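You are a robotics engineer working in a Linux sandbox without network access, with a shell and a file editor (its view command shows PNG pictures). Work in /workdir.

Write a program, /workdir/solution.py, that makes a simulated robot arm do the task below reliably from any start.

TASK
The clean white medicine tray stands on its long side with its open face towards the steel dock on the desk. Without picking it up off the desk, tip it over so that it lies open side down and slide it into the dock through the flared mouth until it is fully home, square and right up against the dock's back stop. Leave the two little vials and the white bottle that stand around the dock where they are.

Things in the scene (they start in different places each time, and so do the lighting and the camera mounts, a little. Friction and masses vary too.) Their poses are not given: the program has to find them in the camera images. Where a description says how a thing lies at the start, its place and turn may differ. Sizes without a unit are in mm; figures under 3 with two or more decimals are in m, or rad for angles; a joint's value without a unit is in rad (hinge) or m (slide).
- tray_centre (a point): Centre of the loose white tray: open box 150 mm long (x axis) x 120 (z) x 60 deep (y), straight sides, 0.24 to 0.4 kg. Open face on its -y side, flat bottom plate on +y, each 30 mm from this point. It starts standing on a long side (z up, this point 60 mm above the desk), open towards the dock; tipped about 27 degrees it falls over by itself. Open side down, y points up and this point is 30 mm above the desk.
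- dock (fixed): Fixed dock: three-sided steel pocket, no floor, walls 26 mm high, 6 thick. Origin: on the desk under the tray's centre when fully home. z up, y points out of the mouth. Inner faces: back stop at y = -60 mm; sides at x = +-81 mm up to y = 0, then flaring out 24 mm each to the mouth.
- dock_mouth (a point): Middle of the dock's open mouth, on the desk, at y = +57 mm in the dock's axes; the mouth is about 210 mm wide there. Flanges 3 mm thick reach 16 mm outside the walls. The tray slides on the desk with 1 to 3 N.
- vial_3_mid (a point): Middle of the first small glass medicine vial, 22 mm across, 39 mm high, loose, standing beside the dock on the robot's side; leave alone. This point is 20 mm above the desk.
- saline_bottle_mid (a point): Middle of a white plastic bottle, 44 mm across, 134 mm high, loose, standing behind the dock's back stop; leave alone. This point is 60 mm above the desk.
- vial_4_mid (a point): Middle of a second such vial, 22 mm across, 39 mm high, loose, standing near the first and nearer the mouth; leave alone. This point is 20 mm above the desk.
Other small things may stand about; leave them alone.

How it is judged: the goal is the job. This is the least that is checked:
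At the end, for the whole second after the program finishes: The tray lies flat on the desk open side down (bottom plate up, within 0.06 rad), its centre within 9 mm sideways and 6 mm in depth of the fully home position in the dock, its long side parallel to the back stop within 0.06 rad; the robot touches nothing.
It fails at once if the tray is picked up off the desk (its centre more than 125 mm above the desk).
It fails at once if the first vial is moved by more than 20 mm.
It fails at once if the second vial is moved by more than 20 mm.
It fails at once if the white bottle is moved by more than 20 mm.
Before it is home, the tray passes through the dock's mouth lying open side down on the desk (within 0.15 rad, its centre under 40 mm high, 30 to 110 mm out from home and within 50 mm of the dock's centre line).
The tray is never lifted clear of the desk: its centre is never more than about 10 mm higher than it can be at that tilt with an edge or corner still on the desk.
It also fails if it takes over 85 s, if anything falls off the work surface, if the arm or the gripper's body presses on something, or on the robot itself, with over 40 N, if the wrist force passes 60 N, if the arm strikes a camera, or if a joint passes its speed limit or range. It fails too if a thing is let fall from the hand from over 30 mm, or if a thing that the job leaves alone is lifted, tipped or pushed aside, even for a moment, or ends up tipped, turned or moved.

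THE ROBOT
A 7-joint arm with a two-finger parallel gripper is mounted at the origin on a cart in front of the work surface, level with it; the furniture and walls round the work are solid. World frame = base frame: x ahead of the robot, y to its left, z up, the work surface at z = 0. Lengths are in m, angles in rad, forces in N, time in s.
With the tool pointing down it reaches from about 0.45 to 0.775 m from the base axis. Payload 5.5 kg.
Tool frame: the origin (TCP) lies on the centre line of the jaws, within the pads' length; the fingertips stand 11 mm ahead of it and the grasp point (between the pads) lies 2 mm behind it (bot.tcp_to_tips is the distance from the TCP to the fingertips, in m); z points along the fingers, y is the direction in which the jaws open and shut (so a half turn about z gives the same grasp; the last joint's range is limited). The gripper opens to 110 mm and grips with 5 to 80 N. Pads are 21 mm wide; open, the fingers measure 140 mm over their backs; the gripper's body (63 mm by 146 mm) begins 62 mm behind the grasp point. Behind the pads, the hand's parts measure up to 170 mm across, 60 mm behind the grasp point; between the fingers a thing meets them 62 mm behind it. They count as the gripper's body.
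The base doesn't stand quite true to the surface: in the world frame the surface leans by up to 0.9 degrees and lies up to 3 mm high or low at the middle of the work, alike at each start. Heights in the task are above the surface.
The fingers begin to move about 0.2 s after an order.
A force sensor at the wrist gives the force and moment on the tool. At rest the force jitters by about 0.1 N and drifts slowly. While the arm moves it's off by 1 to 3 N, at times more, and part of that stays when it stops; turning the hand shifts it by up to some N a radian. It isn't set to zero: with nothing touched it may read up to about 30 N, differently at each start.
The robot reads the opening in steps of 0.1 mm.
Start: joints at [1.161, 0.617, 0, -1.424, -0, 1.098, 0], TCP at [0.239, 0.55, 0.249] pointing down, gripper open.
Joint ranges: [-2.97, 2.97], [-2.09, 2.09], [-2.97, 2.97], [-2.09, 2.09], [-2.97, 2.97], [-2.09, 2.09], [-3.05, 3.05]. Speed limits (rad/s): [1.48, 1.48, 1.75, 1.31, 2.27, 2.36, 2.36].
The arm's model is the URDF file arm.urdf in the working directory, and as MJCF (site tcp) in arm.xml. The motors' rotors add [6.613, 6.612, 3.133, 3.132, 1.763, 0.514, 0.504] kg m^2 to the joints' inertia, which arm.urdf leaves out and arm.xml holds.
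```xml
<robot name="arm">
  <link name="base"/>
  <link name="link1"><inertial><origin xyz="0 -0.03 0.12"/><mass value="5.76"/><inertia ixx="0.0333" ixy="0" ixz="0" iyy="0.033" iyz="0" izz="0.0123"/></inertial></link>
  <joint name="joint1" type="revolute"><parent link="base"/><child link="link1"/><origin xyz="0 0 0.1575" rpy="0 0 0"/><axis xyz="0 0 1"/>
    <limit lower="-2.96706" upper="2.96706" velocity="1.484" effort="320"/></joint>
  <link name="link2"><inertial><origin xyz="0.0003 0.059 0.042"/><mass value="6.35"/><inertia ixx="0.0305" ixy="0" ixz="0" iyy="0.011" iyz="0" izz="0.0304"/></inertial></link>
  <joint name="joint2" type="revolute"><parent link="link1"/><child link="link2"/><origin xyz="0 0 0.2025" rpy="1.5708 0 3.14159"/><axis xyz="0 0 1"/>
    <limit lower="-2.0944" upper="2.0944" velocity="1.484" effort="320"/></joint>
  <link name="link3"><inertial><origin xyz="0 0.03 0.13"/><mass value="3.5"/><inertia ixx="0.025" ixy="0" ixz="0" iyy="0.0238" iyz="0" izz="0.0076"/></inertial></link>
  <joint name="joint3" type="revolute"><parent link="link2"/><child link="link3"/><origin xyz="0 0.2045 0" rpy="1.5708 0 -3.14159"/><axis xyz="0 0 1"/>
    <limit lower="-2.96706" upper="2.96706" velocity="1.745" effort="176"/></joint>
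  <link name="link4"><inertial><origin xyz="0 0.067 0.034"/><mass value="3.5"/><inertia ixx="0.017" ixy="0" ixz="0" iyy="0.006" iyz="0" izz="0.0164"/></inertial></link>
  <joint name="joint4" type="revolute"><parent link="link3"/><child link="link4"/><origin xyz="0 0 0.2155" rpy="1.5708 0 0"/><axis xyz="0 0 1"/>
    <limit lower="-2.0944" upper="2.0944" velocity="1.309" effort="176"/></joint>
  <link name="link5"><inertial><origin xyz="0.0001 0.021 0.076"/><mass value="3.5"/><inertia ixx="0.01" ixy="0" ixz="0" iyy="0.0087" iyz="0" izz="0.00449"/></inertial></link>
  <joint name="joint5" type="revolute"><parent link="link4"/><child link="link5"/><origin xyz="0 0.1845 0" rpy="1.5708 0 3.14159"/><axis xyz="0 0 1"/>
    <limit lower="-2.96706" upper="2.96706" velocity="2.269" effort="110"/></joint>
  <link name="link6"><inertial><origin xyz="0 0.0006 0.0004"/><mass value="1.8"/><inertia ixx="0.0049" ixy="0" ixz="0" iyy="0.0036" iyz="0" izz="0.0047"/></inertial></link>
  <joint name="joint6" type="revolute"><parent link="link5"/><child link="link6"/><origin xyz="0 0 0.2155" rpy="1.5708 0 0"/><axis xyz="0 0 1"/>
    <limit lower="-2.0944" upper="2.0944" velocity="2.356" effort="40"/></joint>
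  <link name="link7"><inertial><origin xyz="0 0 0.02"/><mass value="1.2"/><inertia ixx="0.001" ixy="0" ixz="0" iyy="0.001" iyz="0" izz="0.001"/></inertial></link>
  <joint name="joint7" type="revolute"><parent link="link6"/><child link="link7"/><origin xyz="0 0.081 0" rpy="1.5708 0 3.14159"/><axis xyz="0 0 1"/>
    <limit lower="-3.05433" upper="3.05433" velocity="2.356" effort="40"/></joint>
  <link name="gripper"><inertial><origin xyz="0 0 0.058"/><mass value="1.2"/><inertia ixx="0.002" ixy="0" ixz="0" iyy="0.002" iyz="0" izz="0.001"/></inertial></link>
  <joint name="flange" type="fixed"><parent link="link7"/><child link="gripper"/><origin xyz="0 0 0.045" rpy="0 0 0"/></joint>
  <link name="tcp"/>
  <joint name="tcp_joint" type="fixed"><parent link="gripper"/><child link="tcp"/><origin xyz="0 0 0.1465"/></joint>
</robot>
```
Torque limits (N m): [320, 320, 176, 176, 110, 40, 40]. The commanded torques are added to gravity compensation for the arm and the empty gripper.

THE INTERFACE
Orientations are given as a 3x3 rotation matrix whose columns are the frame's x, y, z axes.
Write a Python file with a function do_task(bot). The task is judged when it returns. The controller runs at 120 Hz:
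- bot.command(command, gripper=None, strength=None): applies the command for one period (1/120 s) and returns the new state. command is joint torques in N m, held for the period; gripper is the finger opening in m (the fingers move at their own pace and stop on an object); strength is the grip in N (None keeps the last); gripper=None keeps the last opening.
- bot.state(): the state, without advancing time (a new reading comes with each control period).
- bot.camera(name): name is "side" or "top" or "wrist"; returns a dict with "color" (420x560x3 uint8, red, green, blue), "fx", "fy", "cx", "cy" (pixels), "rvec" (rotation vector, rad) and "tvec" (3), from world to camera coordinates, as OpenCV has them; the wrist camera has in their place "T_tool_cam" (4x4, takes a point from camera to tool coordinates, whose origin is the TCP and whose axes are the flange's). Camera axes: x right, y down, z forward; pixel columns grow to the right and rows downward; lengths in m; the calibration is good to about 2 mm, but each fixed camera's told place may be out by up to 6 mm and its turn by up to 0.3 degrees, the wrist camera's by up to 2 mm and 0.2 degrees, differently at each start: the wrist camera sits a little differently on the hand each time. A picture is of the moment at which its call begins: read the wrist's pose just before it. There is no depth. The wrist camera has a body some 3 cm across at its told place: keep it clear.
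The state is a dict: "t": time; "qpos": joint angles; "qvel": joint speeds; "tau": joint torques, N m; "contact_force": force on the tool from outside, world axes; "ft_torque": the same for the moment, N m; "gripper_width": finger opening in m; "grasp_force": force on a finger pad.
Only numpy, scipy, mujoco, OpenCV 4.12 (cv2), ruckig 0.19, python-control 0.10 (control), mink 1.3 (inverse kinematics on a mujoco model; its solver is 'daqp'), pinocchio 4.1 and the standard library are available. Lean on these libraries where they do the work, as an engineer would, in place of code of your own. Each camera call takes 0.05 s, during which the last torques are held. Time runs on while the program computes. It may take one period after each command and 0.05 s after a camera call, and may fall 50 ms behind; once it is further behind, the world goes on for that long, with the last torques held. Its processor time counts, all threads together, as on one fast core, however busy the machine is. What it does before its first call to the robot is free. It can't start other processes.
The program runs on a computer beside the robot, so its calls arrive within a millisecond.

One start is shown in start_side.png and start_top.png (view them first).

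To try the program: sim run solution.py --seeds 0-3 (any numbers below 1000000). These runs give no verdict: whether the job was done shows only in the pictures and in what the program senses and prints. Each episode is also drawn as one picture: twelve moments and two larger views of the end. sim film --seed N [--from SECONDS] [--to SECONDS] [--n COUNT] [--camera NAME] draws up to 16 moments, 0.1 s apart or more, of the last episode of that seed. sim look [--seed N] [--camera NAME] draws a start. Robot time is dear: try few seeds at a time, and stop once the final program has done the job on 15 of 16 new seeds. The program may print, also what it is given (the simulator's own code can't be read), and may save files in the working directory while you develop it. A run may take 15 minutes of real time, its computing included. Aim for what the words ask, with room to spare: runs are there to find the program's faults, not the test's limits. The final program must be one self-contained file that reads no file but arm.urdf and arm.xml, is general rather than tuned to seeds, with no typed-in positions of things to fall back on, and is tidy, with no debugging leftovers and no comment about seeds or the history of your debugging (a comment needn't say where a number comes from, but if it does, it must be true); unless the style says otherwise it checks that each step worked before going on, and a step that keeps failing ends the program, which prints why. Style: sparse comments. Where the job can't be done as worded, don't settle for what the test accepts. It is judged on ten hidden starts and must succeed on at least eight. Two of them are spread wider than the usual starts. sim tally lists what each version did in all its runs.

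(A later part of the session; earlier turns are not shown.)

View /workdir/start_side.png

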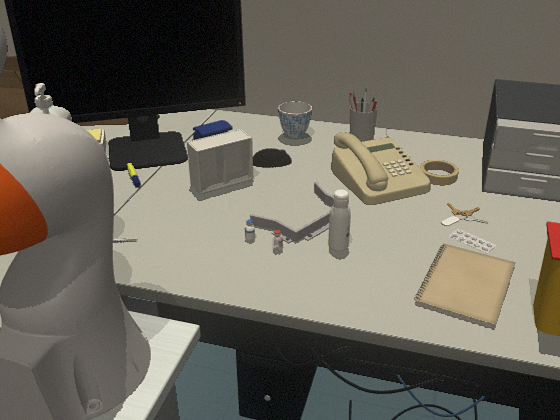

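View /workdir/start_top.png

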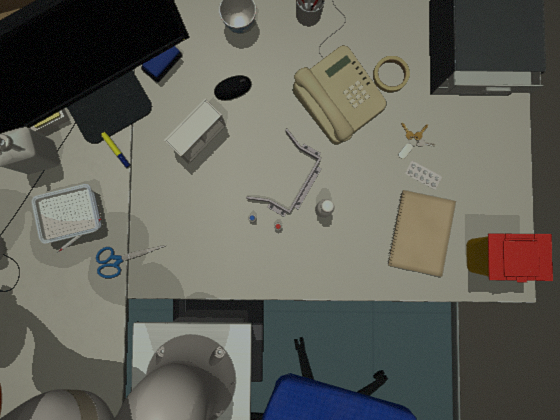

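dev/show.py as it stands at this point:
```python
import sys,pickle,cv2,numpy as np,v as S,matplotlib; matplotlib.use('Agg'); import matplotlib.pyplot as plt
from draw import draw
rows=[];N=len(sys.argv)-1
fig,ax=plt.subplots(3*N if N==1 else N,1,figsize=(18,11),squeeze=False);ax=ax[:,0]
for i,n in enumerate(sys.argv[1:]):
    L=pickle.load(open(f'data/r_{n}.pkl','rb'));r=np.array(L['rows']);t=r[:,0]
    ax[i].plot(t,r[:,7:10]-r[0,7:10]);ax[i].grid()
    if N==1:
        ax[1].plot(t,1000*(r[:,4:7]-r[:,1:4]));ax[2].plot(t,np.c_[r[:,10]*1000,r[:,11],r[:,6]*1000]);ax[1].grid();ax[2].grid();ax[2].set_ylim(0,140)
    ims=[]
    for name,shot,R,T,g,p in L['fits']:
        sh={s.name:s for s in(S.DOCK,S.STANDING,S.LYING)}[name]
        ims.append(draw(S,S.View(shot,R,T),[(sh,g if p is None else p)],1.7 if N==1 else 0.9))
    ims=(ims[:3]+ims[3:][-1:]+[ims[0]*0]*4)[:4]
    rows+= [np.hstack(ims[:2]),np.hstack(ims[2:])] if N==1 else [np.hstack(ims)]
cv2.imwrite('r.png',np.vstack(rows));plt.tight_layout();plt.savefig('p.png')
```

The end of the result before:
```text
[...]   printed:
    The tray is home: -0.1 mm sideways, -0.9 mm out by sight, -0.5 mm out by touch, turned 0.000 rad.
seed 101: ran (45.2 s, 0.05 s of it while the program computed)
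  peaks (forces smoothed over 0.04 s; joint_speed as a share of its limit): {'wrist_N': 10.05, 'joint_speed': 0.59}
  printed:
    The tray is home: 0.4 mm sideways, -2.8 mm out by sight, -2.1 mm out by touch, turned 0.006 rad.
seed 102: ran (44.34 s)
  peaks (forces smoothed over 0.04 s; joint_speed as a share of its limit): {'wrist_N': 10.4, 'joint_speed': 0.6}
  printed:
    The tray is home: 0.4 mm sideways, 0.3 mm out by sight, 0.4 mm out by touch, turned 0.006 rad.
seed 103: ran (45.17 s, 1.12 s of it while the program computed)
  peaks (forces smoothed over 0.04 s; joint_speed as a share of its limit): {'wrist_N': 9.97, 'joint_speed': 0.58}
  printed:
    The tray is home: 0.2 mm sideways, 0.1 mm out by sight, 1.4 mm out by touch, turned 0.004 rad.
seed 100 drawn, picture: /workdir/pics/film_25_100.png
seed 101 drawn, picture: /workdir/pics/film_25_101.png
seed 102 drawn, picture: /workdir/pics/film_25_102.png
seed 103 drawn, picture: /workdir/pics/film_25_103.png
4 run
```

```bash
cd /workdir; cat > dev/ends.py <<'E'
import sys,glob,cv2,numpy as np
T=[]
for s in sys.argv[1:]:
    im=cv2.imread(sorted(glob.glob(f'pics/film_*_{s}.png'))[-1])
    a=im[0:225,0:300][60:160,85:235];b=im[450:675,900:1200][60:160,85:235]
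    l=cv2.resize(np.vstack([a,b]),(338,450),interpolation=cv2.INTER_CUBIC)
    t=np.hstack([l,im[675:1125,250:600],cv2.resize(im[755:980,790:1000],None,fx=2,fy=2)]);cv2.putText(t,s,(350,30),0,1,(0,0,255),2);T.append(t)
cv2.imwrite('dev/r.png',np.vstack([np.hstack(T[i:i+2]) for i in range(0,len(T),2)]))
E
python3 dev/ends.py 100 101 102 103
```

View /workdir/dev/r.png

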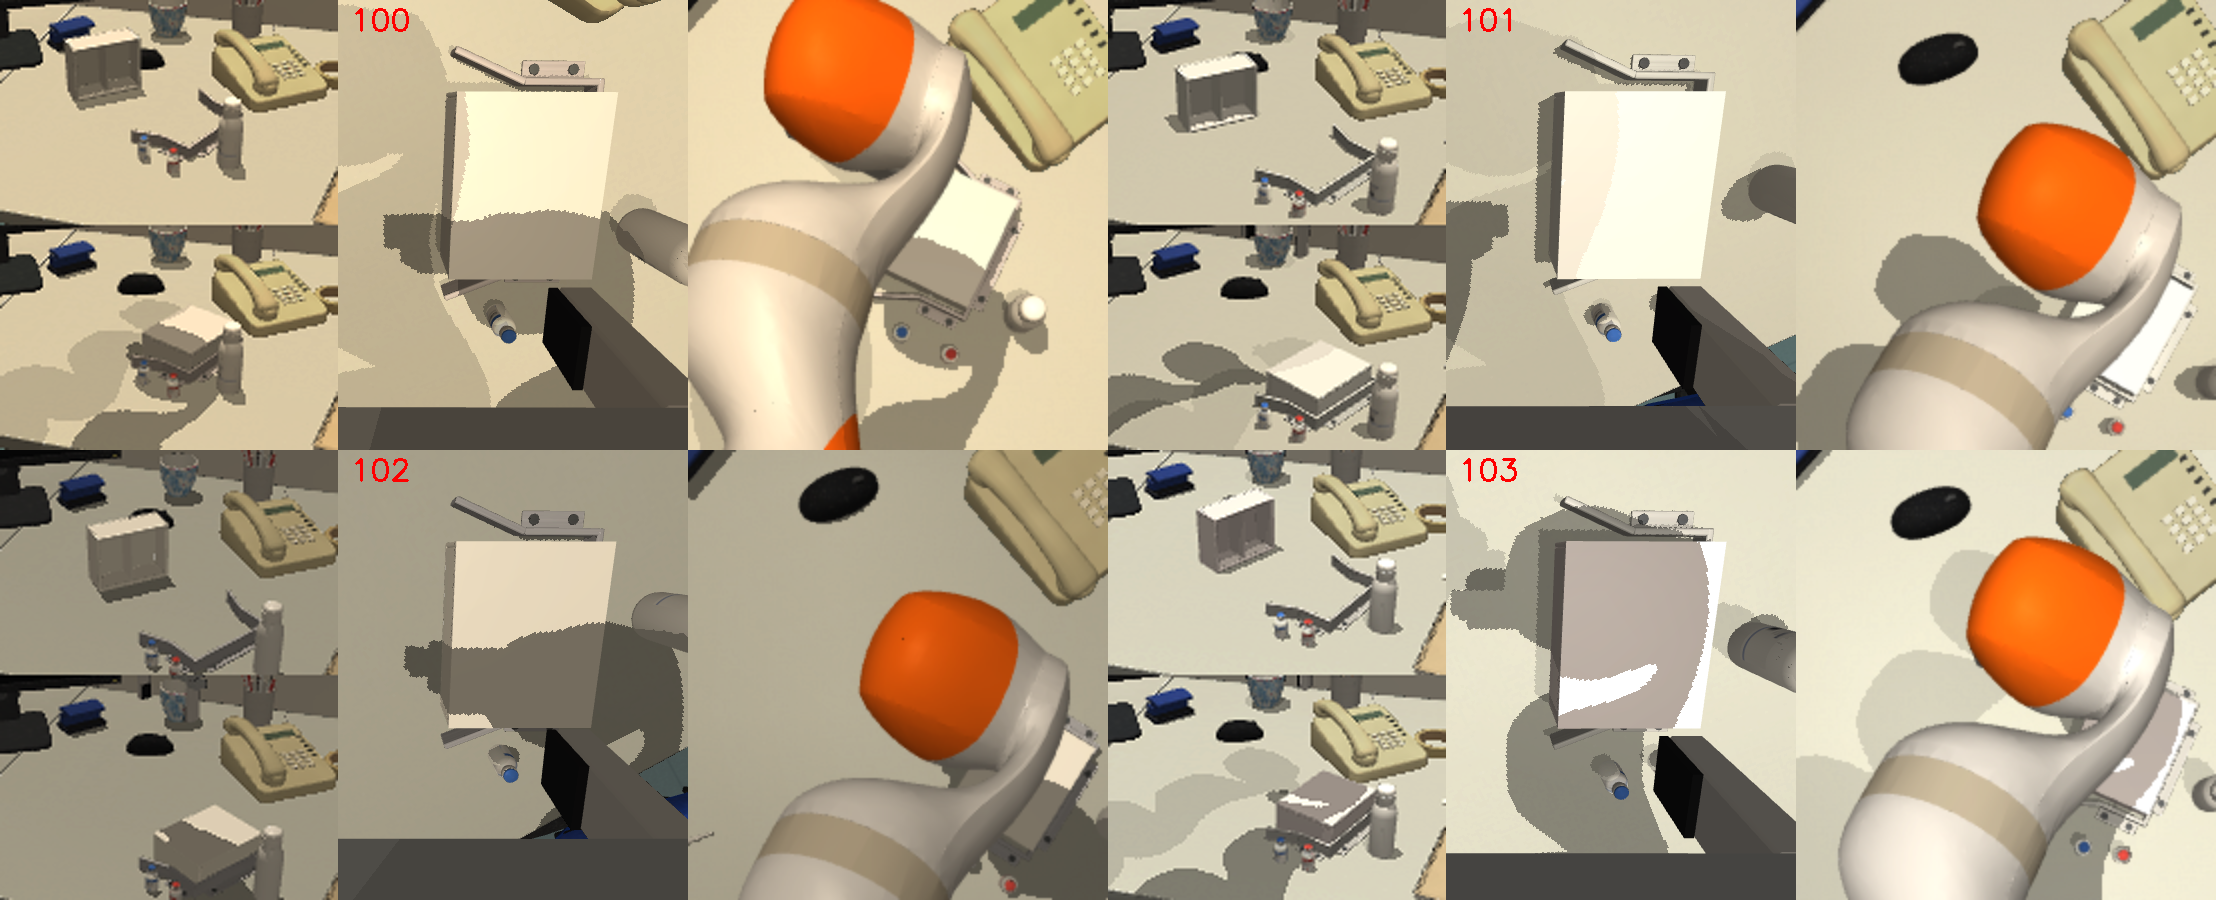

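```bash
cd /workdir; sim run solution.py --seeds 104-109 | grep -v drawn; python3 dev/ends.py 104 105 106 107 108 109
```

View /workdir/dev/r.png

```text
seed 104: ran (44.53 s, 0.4 s of it while the program computed)
  peaks (forces smoothed over 0.04 s; joint_speed as a share of its limit): {'wrist_N': 9.82, 'joint_speed': 0.55}
  printed:
    The tray is home: 0.2 mm sideways, 0.5 mm out by sight, 0.8 mm out by touch, turned 0.004 rad.
seed 105: ran (45.03 s, 1.27 s of it while the program computed)
  peaks (forces smoothed over 0.04 s; joint_speed as a share of its limit): {'wrist_N': 10.21, 'joint_speed': 0.51}
  printed:
    The tray is home: 0.6 mm sideways, 0.4 mm out by sight, 2.4 mm out by touch, turned 0.007 rad.
seed 106: ran (45.07 s, 0.35 s of it while the program computed)
  peaks (forces smoothed over 0.04 s; joint_speed as a share of its limit): {'wrist_N': 9.66, 'joint_speed': 0.58}
  printed:
    The tray is home: 0.4 mm sideways, 0.5 mm out by sight, 0.5 mm out by touch, turned 0.004 rad.
seed 107: ran (43.88 s, 0.3 s of it while the program computed)
  peaks (forces smoothed over 0.04 s; joint_speed as a share of its limit): {'wrist_N': 10.02, 'joint_speed': 0.55}
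  printed:
    The tray is home: 0.8 mm sideways, 1.3 mm out by sight, 1.8 mm out by touch, turned 0.004 rad.
seed 108: ran (44.74 s, 1.34 s of it while the program computed)
  peaks (forces smoothed over 0.04 s; joint_speed as a share of its limit): {'wrist_N': 16.92, 'joint_speed': 0.72}
  printed:
    The tray is home: -0.3 mm sideways, 1.0 mm out by sight, 1.2 mm out by touch, turned 0.000 rad.
seed 109: ran (44.4 s, 0.4 s of it while the program computed)
  peaks (forces smoothed over 0.04 s; joint_speed as a share of its limit): {'wrist_N': 10.02, 'joint_speed': 0.6}
  printed:
    The tray is home: 0.1 mm sideways, 0.9 mm out by sight, 3.2 mm out by touch, turned 0.004 rad.
6 run
```

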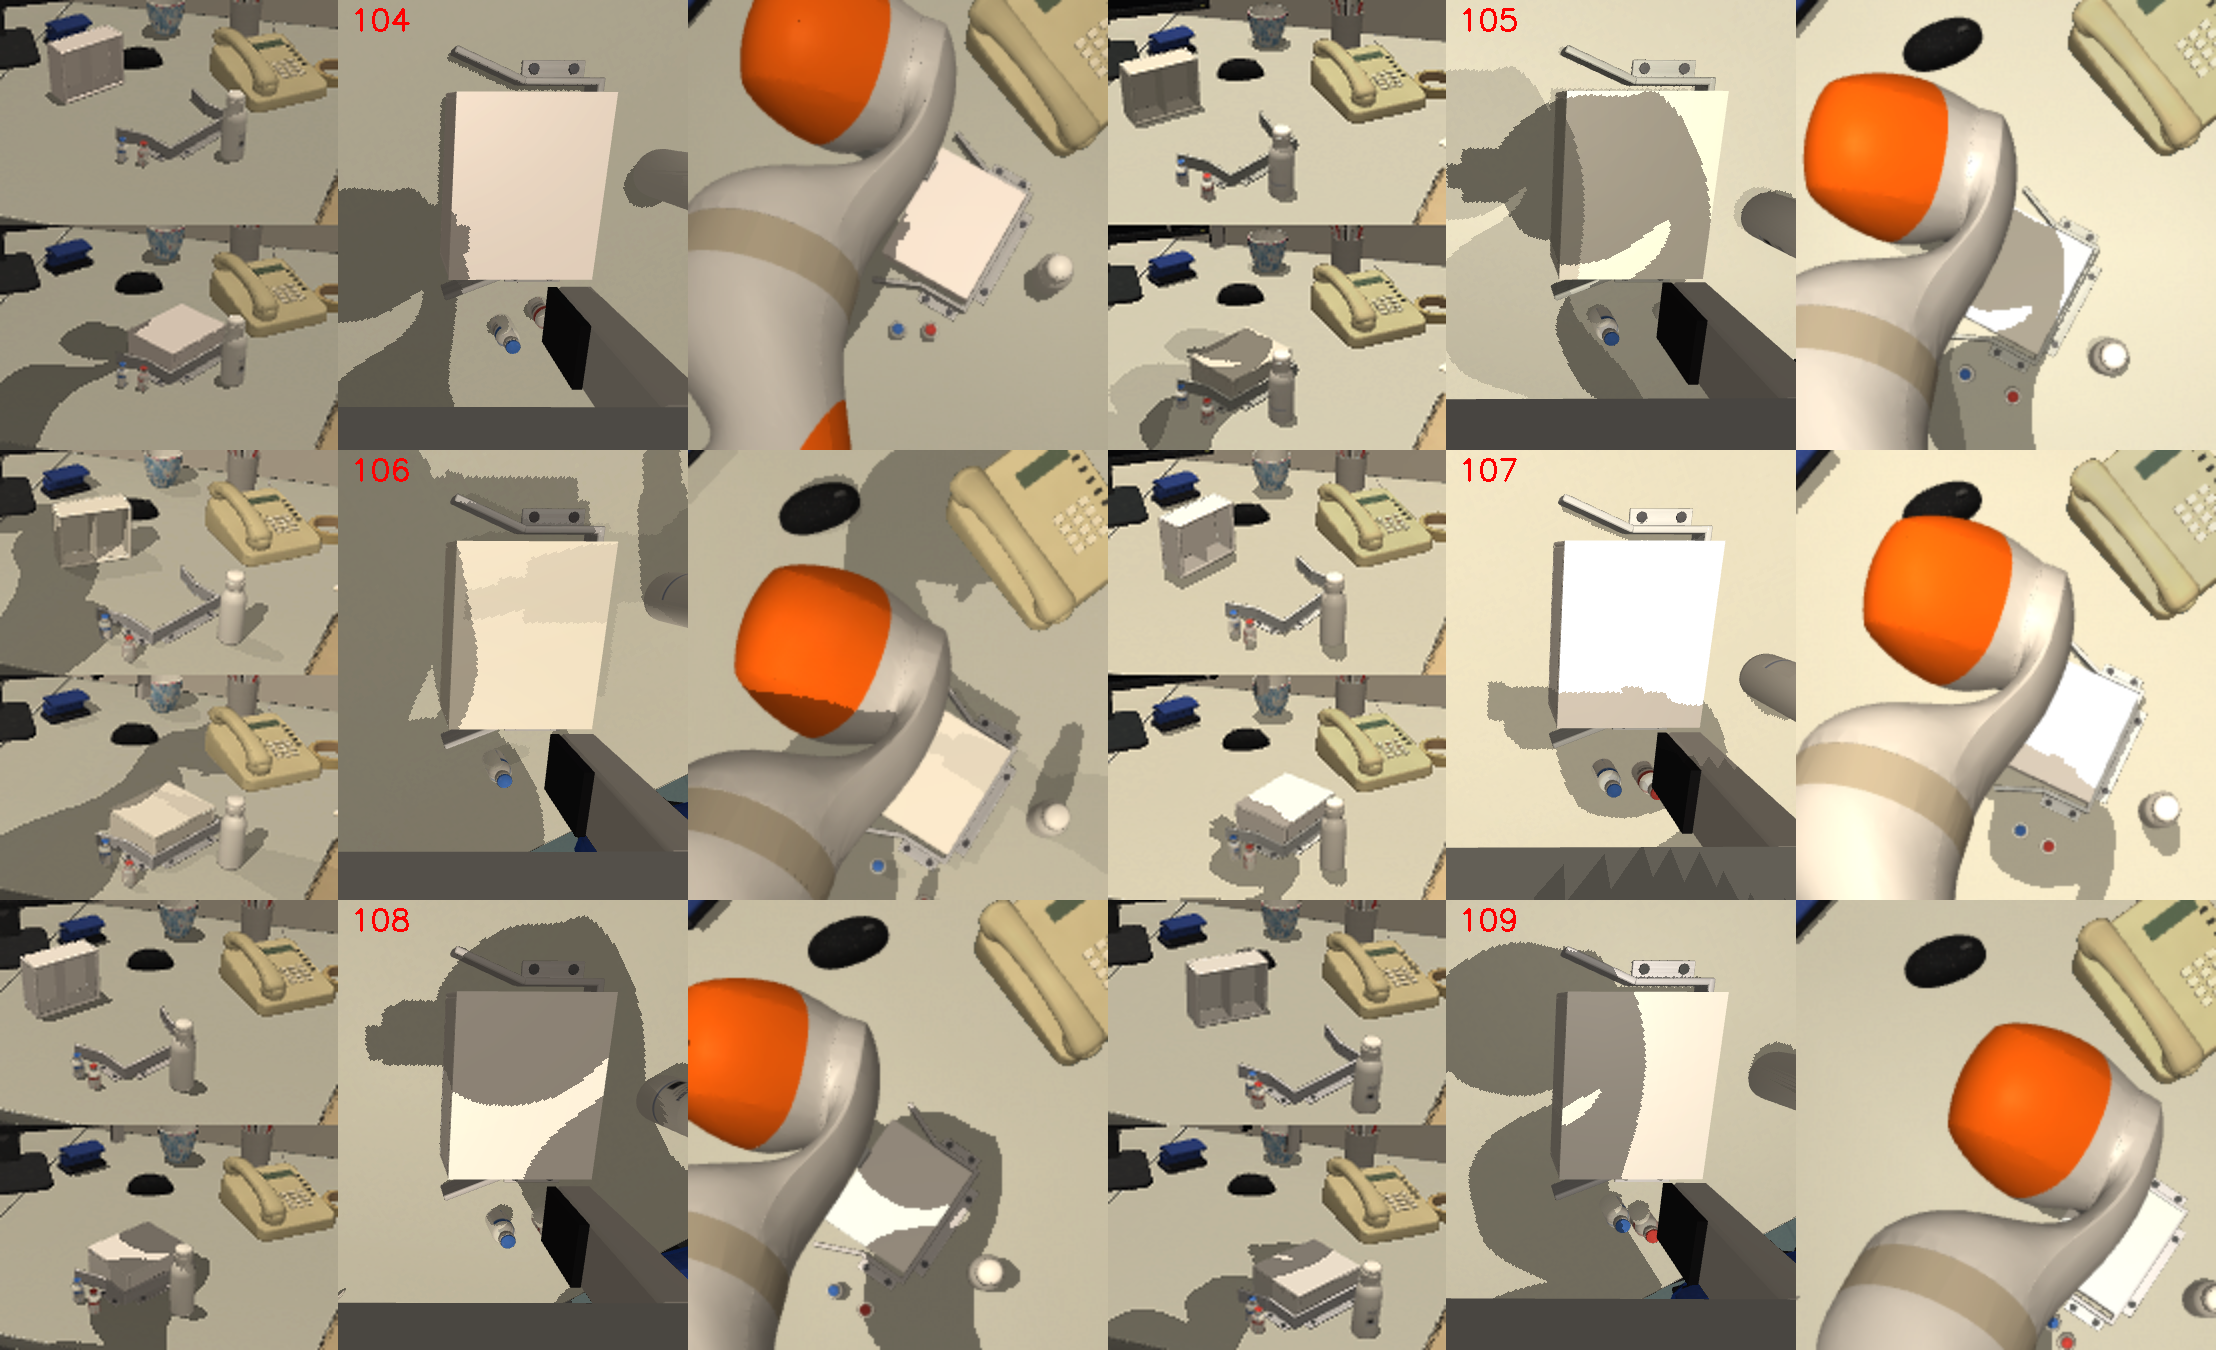

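```bash
cd /workdir; sim film --seed 108 --from 0 --to 44 --n 16 --camera top; cp $(ls -t pics/* | head -1) dev/f1.png; sim run dev/logged.py --seeds 108 | tee dev/o.txt; cd dev; n=$(grep ' log ' o.txt | awk '{print $2}'); python3 show.py $n; python3 -c "
import pickle,glob,numpy as np
for f in glob.glob('data/r_*'):
    t=np.array(pickle.load(open(f,'rb'))['rows'])[:,0];d=np.diff(t);print(f,[(round(float(a),1),round(float(b),2)) for a,b in zip(t,d) if b>.01])"
```

View /workdir/dev/p.png

View /workdir/dev/f1.png

```text
picture: /workdir/pics/part_2_108.png
seed 108: ran (43.95 s, 0.5 s of it while the program computed)
  peaks (forces smoothed over 0.04 s; joint_speed as a share of its limit): {'wrist_N': 9.46, 'joint_speed': 0.54}
  printed:
    9.6 dock [ 0.4615 -0.1756 -0.0042 -0.5703] moved [ 0.0045  0.0049 -0.0042 -0.0276] 0.58
    12.2 standing tray [ 0.575   0.0283 -0.0008 -0.6826] moved [-0.002   0.0048 -0.0008 -0.0036] 0.67
    rel [-0.0145  0.2329  0.0034 -0.1123] 0.225
    27.0 lying tray [ 0.5333 -0.0629 -0.0002 -0.5667] moved [-0.0011 -0.0009  0.0006  0.0036] 0.74
    27.6 standing tray [ 0.6082  0.0075  0.0026 -0.5607] moved [ 0.0252 -0.0063  0.0034  0.0096] 0.2
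    fallen [-0.0004  0.1336  0.004   0.0036]
    42.6 lying tray [ 0.4623 -0.1751 -0.002  -0.5703] moved [ 0.0003 -0.0003  0.0022  0.    ] 0.68
    The tray is home: 0.4 mm sideways, 0.9 mm out by sight, 1.0 mm out by touch, turned 0.000 rad.
    log a5fbe247
seed 108 drawn, picture: /workdir/pics/film_32_108.png
1 run
data/r_a5fbe247.pkl [(0.1, 0.06), (0.4, 0.06), (0.6, 0.06), (0.7, 0.06), (0.8, 0.06), (0.9, 0.06), (1.0, 0.06), (1.2, 0.06), (1.3, 0.06), (1.4, 0.06), (2.1, 0.06), (7.0, 0.06), (8.4, 0.06), (11.5, 0.06), (25.0, 0.06), (26.4, 0.06), (42.0, 0.06)]
data/r_a6071b68.pkl [(0.1, 0.06), (0.4, 0.06), (0.5, 0.06), (0.7, 0.06), (0.9, 0.06), (1.1, 0.06), (1.2, 0.06), (1.8, 0.06), (2.0, 0.06), (7.3, 0.06), (8.7, 0.06), (11.3, 0.06), (26.0, 0.06), (27.3, 0.06), (42.8, 0.06)]
data/r_167d13c5.pkl [(0.1, 0.06), (0.3, 0.06), (0.5, 0.06), (0.6, 0.06), (0.7, 0.06), (0.8, 0.06), (0.9, 0.07), (1.1, 0.06), (1.2, 0.06), (1.3, 0.06), (1.4, 0.06), (1.5, 0.06), (1.9, 0.06), (2.0, 0.06), (2.1, 0.06), (2.2, 0.06), (2.4, 0.06), (2.5, 0.06), (2.6, 0.06), (8.0, 0.06), (10.3, 0.06), (24.4, 0.06), (39.4, 0.06)]
data/r_f65f2396.pkl [(0.1, 0.06), (0.3, 0.06), (0.4, 0.06), (0.5, 0.06), (0.6, 0.06), (0.7, 0.06), (0.8, 0.06), (0.9, 0.06), (1.0, 0.06), (1.1, 0.06), (1.2, 0.06), (1.4, 0.06), (1.5, 0.06), (1.6, 0.06), (1.7, 0.06), (2.1, 0.06), (2.2, 0.06), (2.3, 0.06), (2.4, 0.06), (2.5, 0.06), (2.5, 0.06), (2.6, 0.06), (2.7, 0.06), (7.5, 0.06), (8.8, 0.06), (11.5, 0.06), (25.7, 0.06), (27.0, 0.06), (43.0, 0.06)]
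data/r_48703f21.pkl [(0.1, 0.06), (0.4, 0.06), (0.8, 0.06), (1.1, 0.06), (1.7, 0.06), (1.8, 0.06), (7.2, 0.06), (8.6, 0.06), (11.2, 0.06), (25.9, 0.06), (27.3, 0.06), (43.1, 0.06)]
data/r_a34b94cb.pkl [(0.1, 0.06), (0.4, 0.06), (0.5, 0.06), (0.7, 0.06), (0.9, 0.06), (1.1, 0.06), (1.7, 0.06), (1.9, 0.06), (2.0, 0.06), (7.5, 0.06), (8.9, 0.06), (11.6, 0.06), (26.5, 0.06), (27.9, 0.06), (43.7, 0.06)]
```

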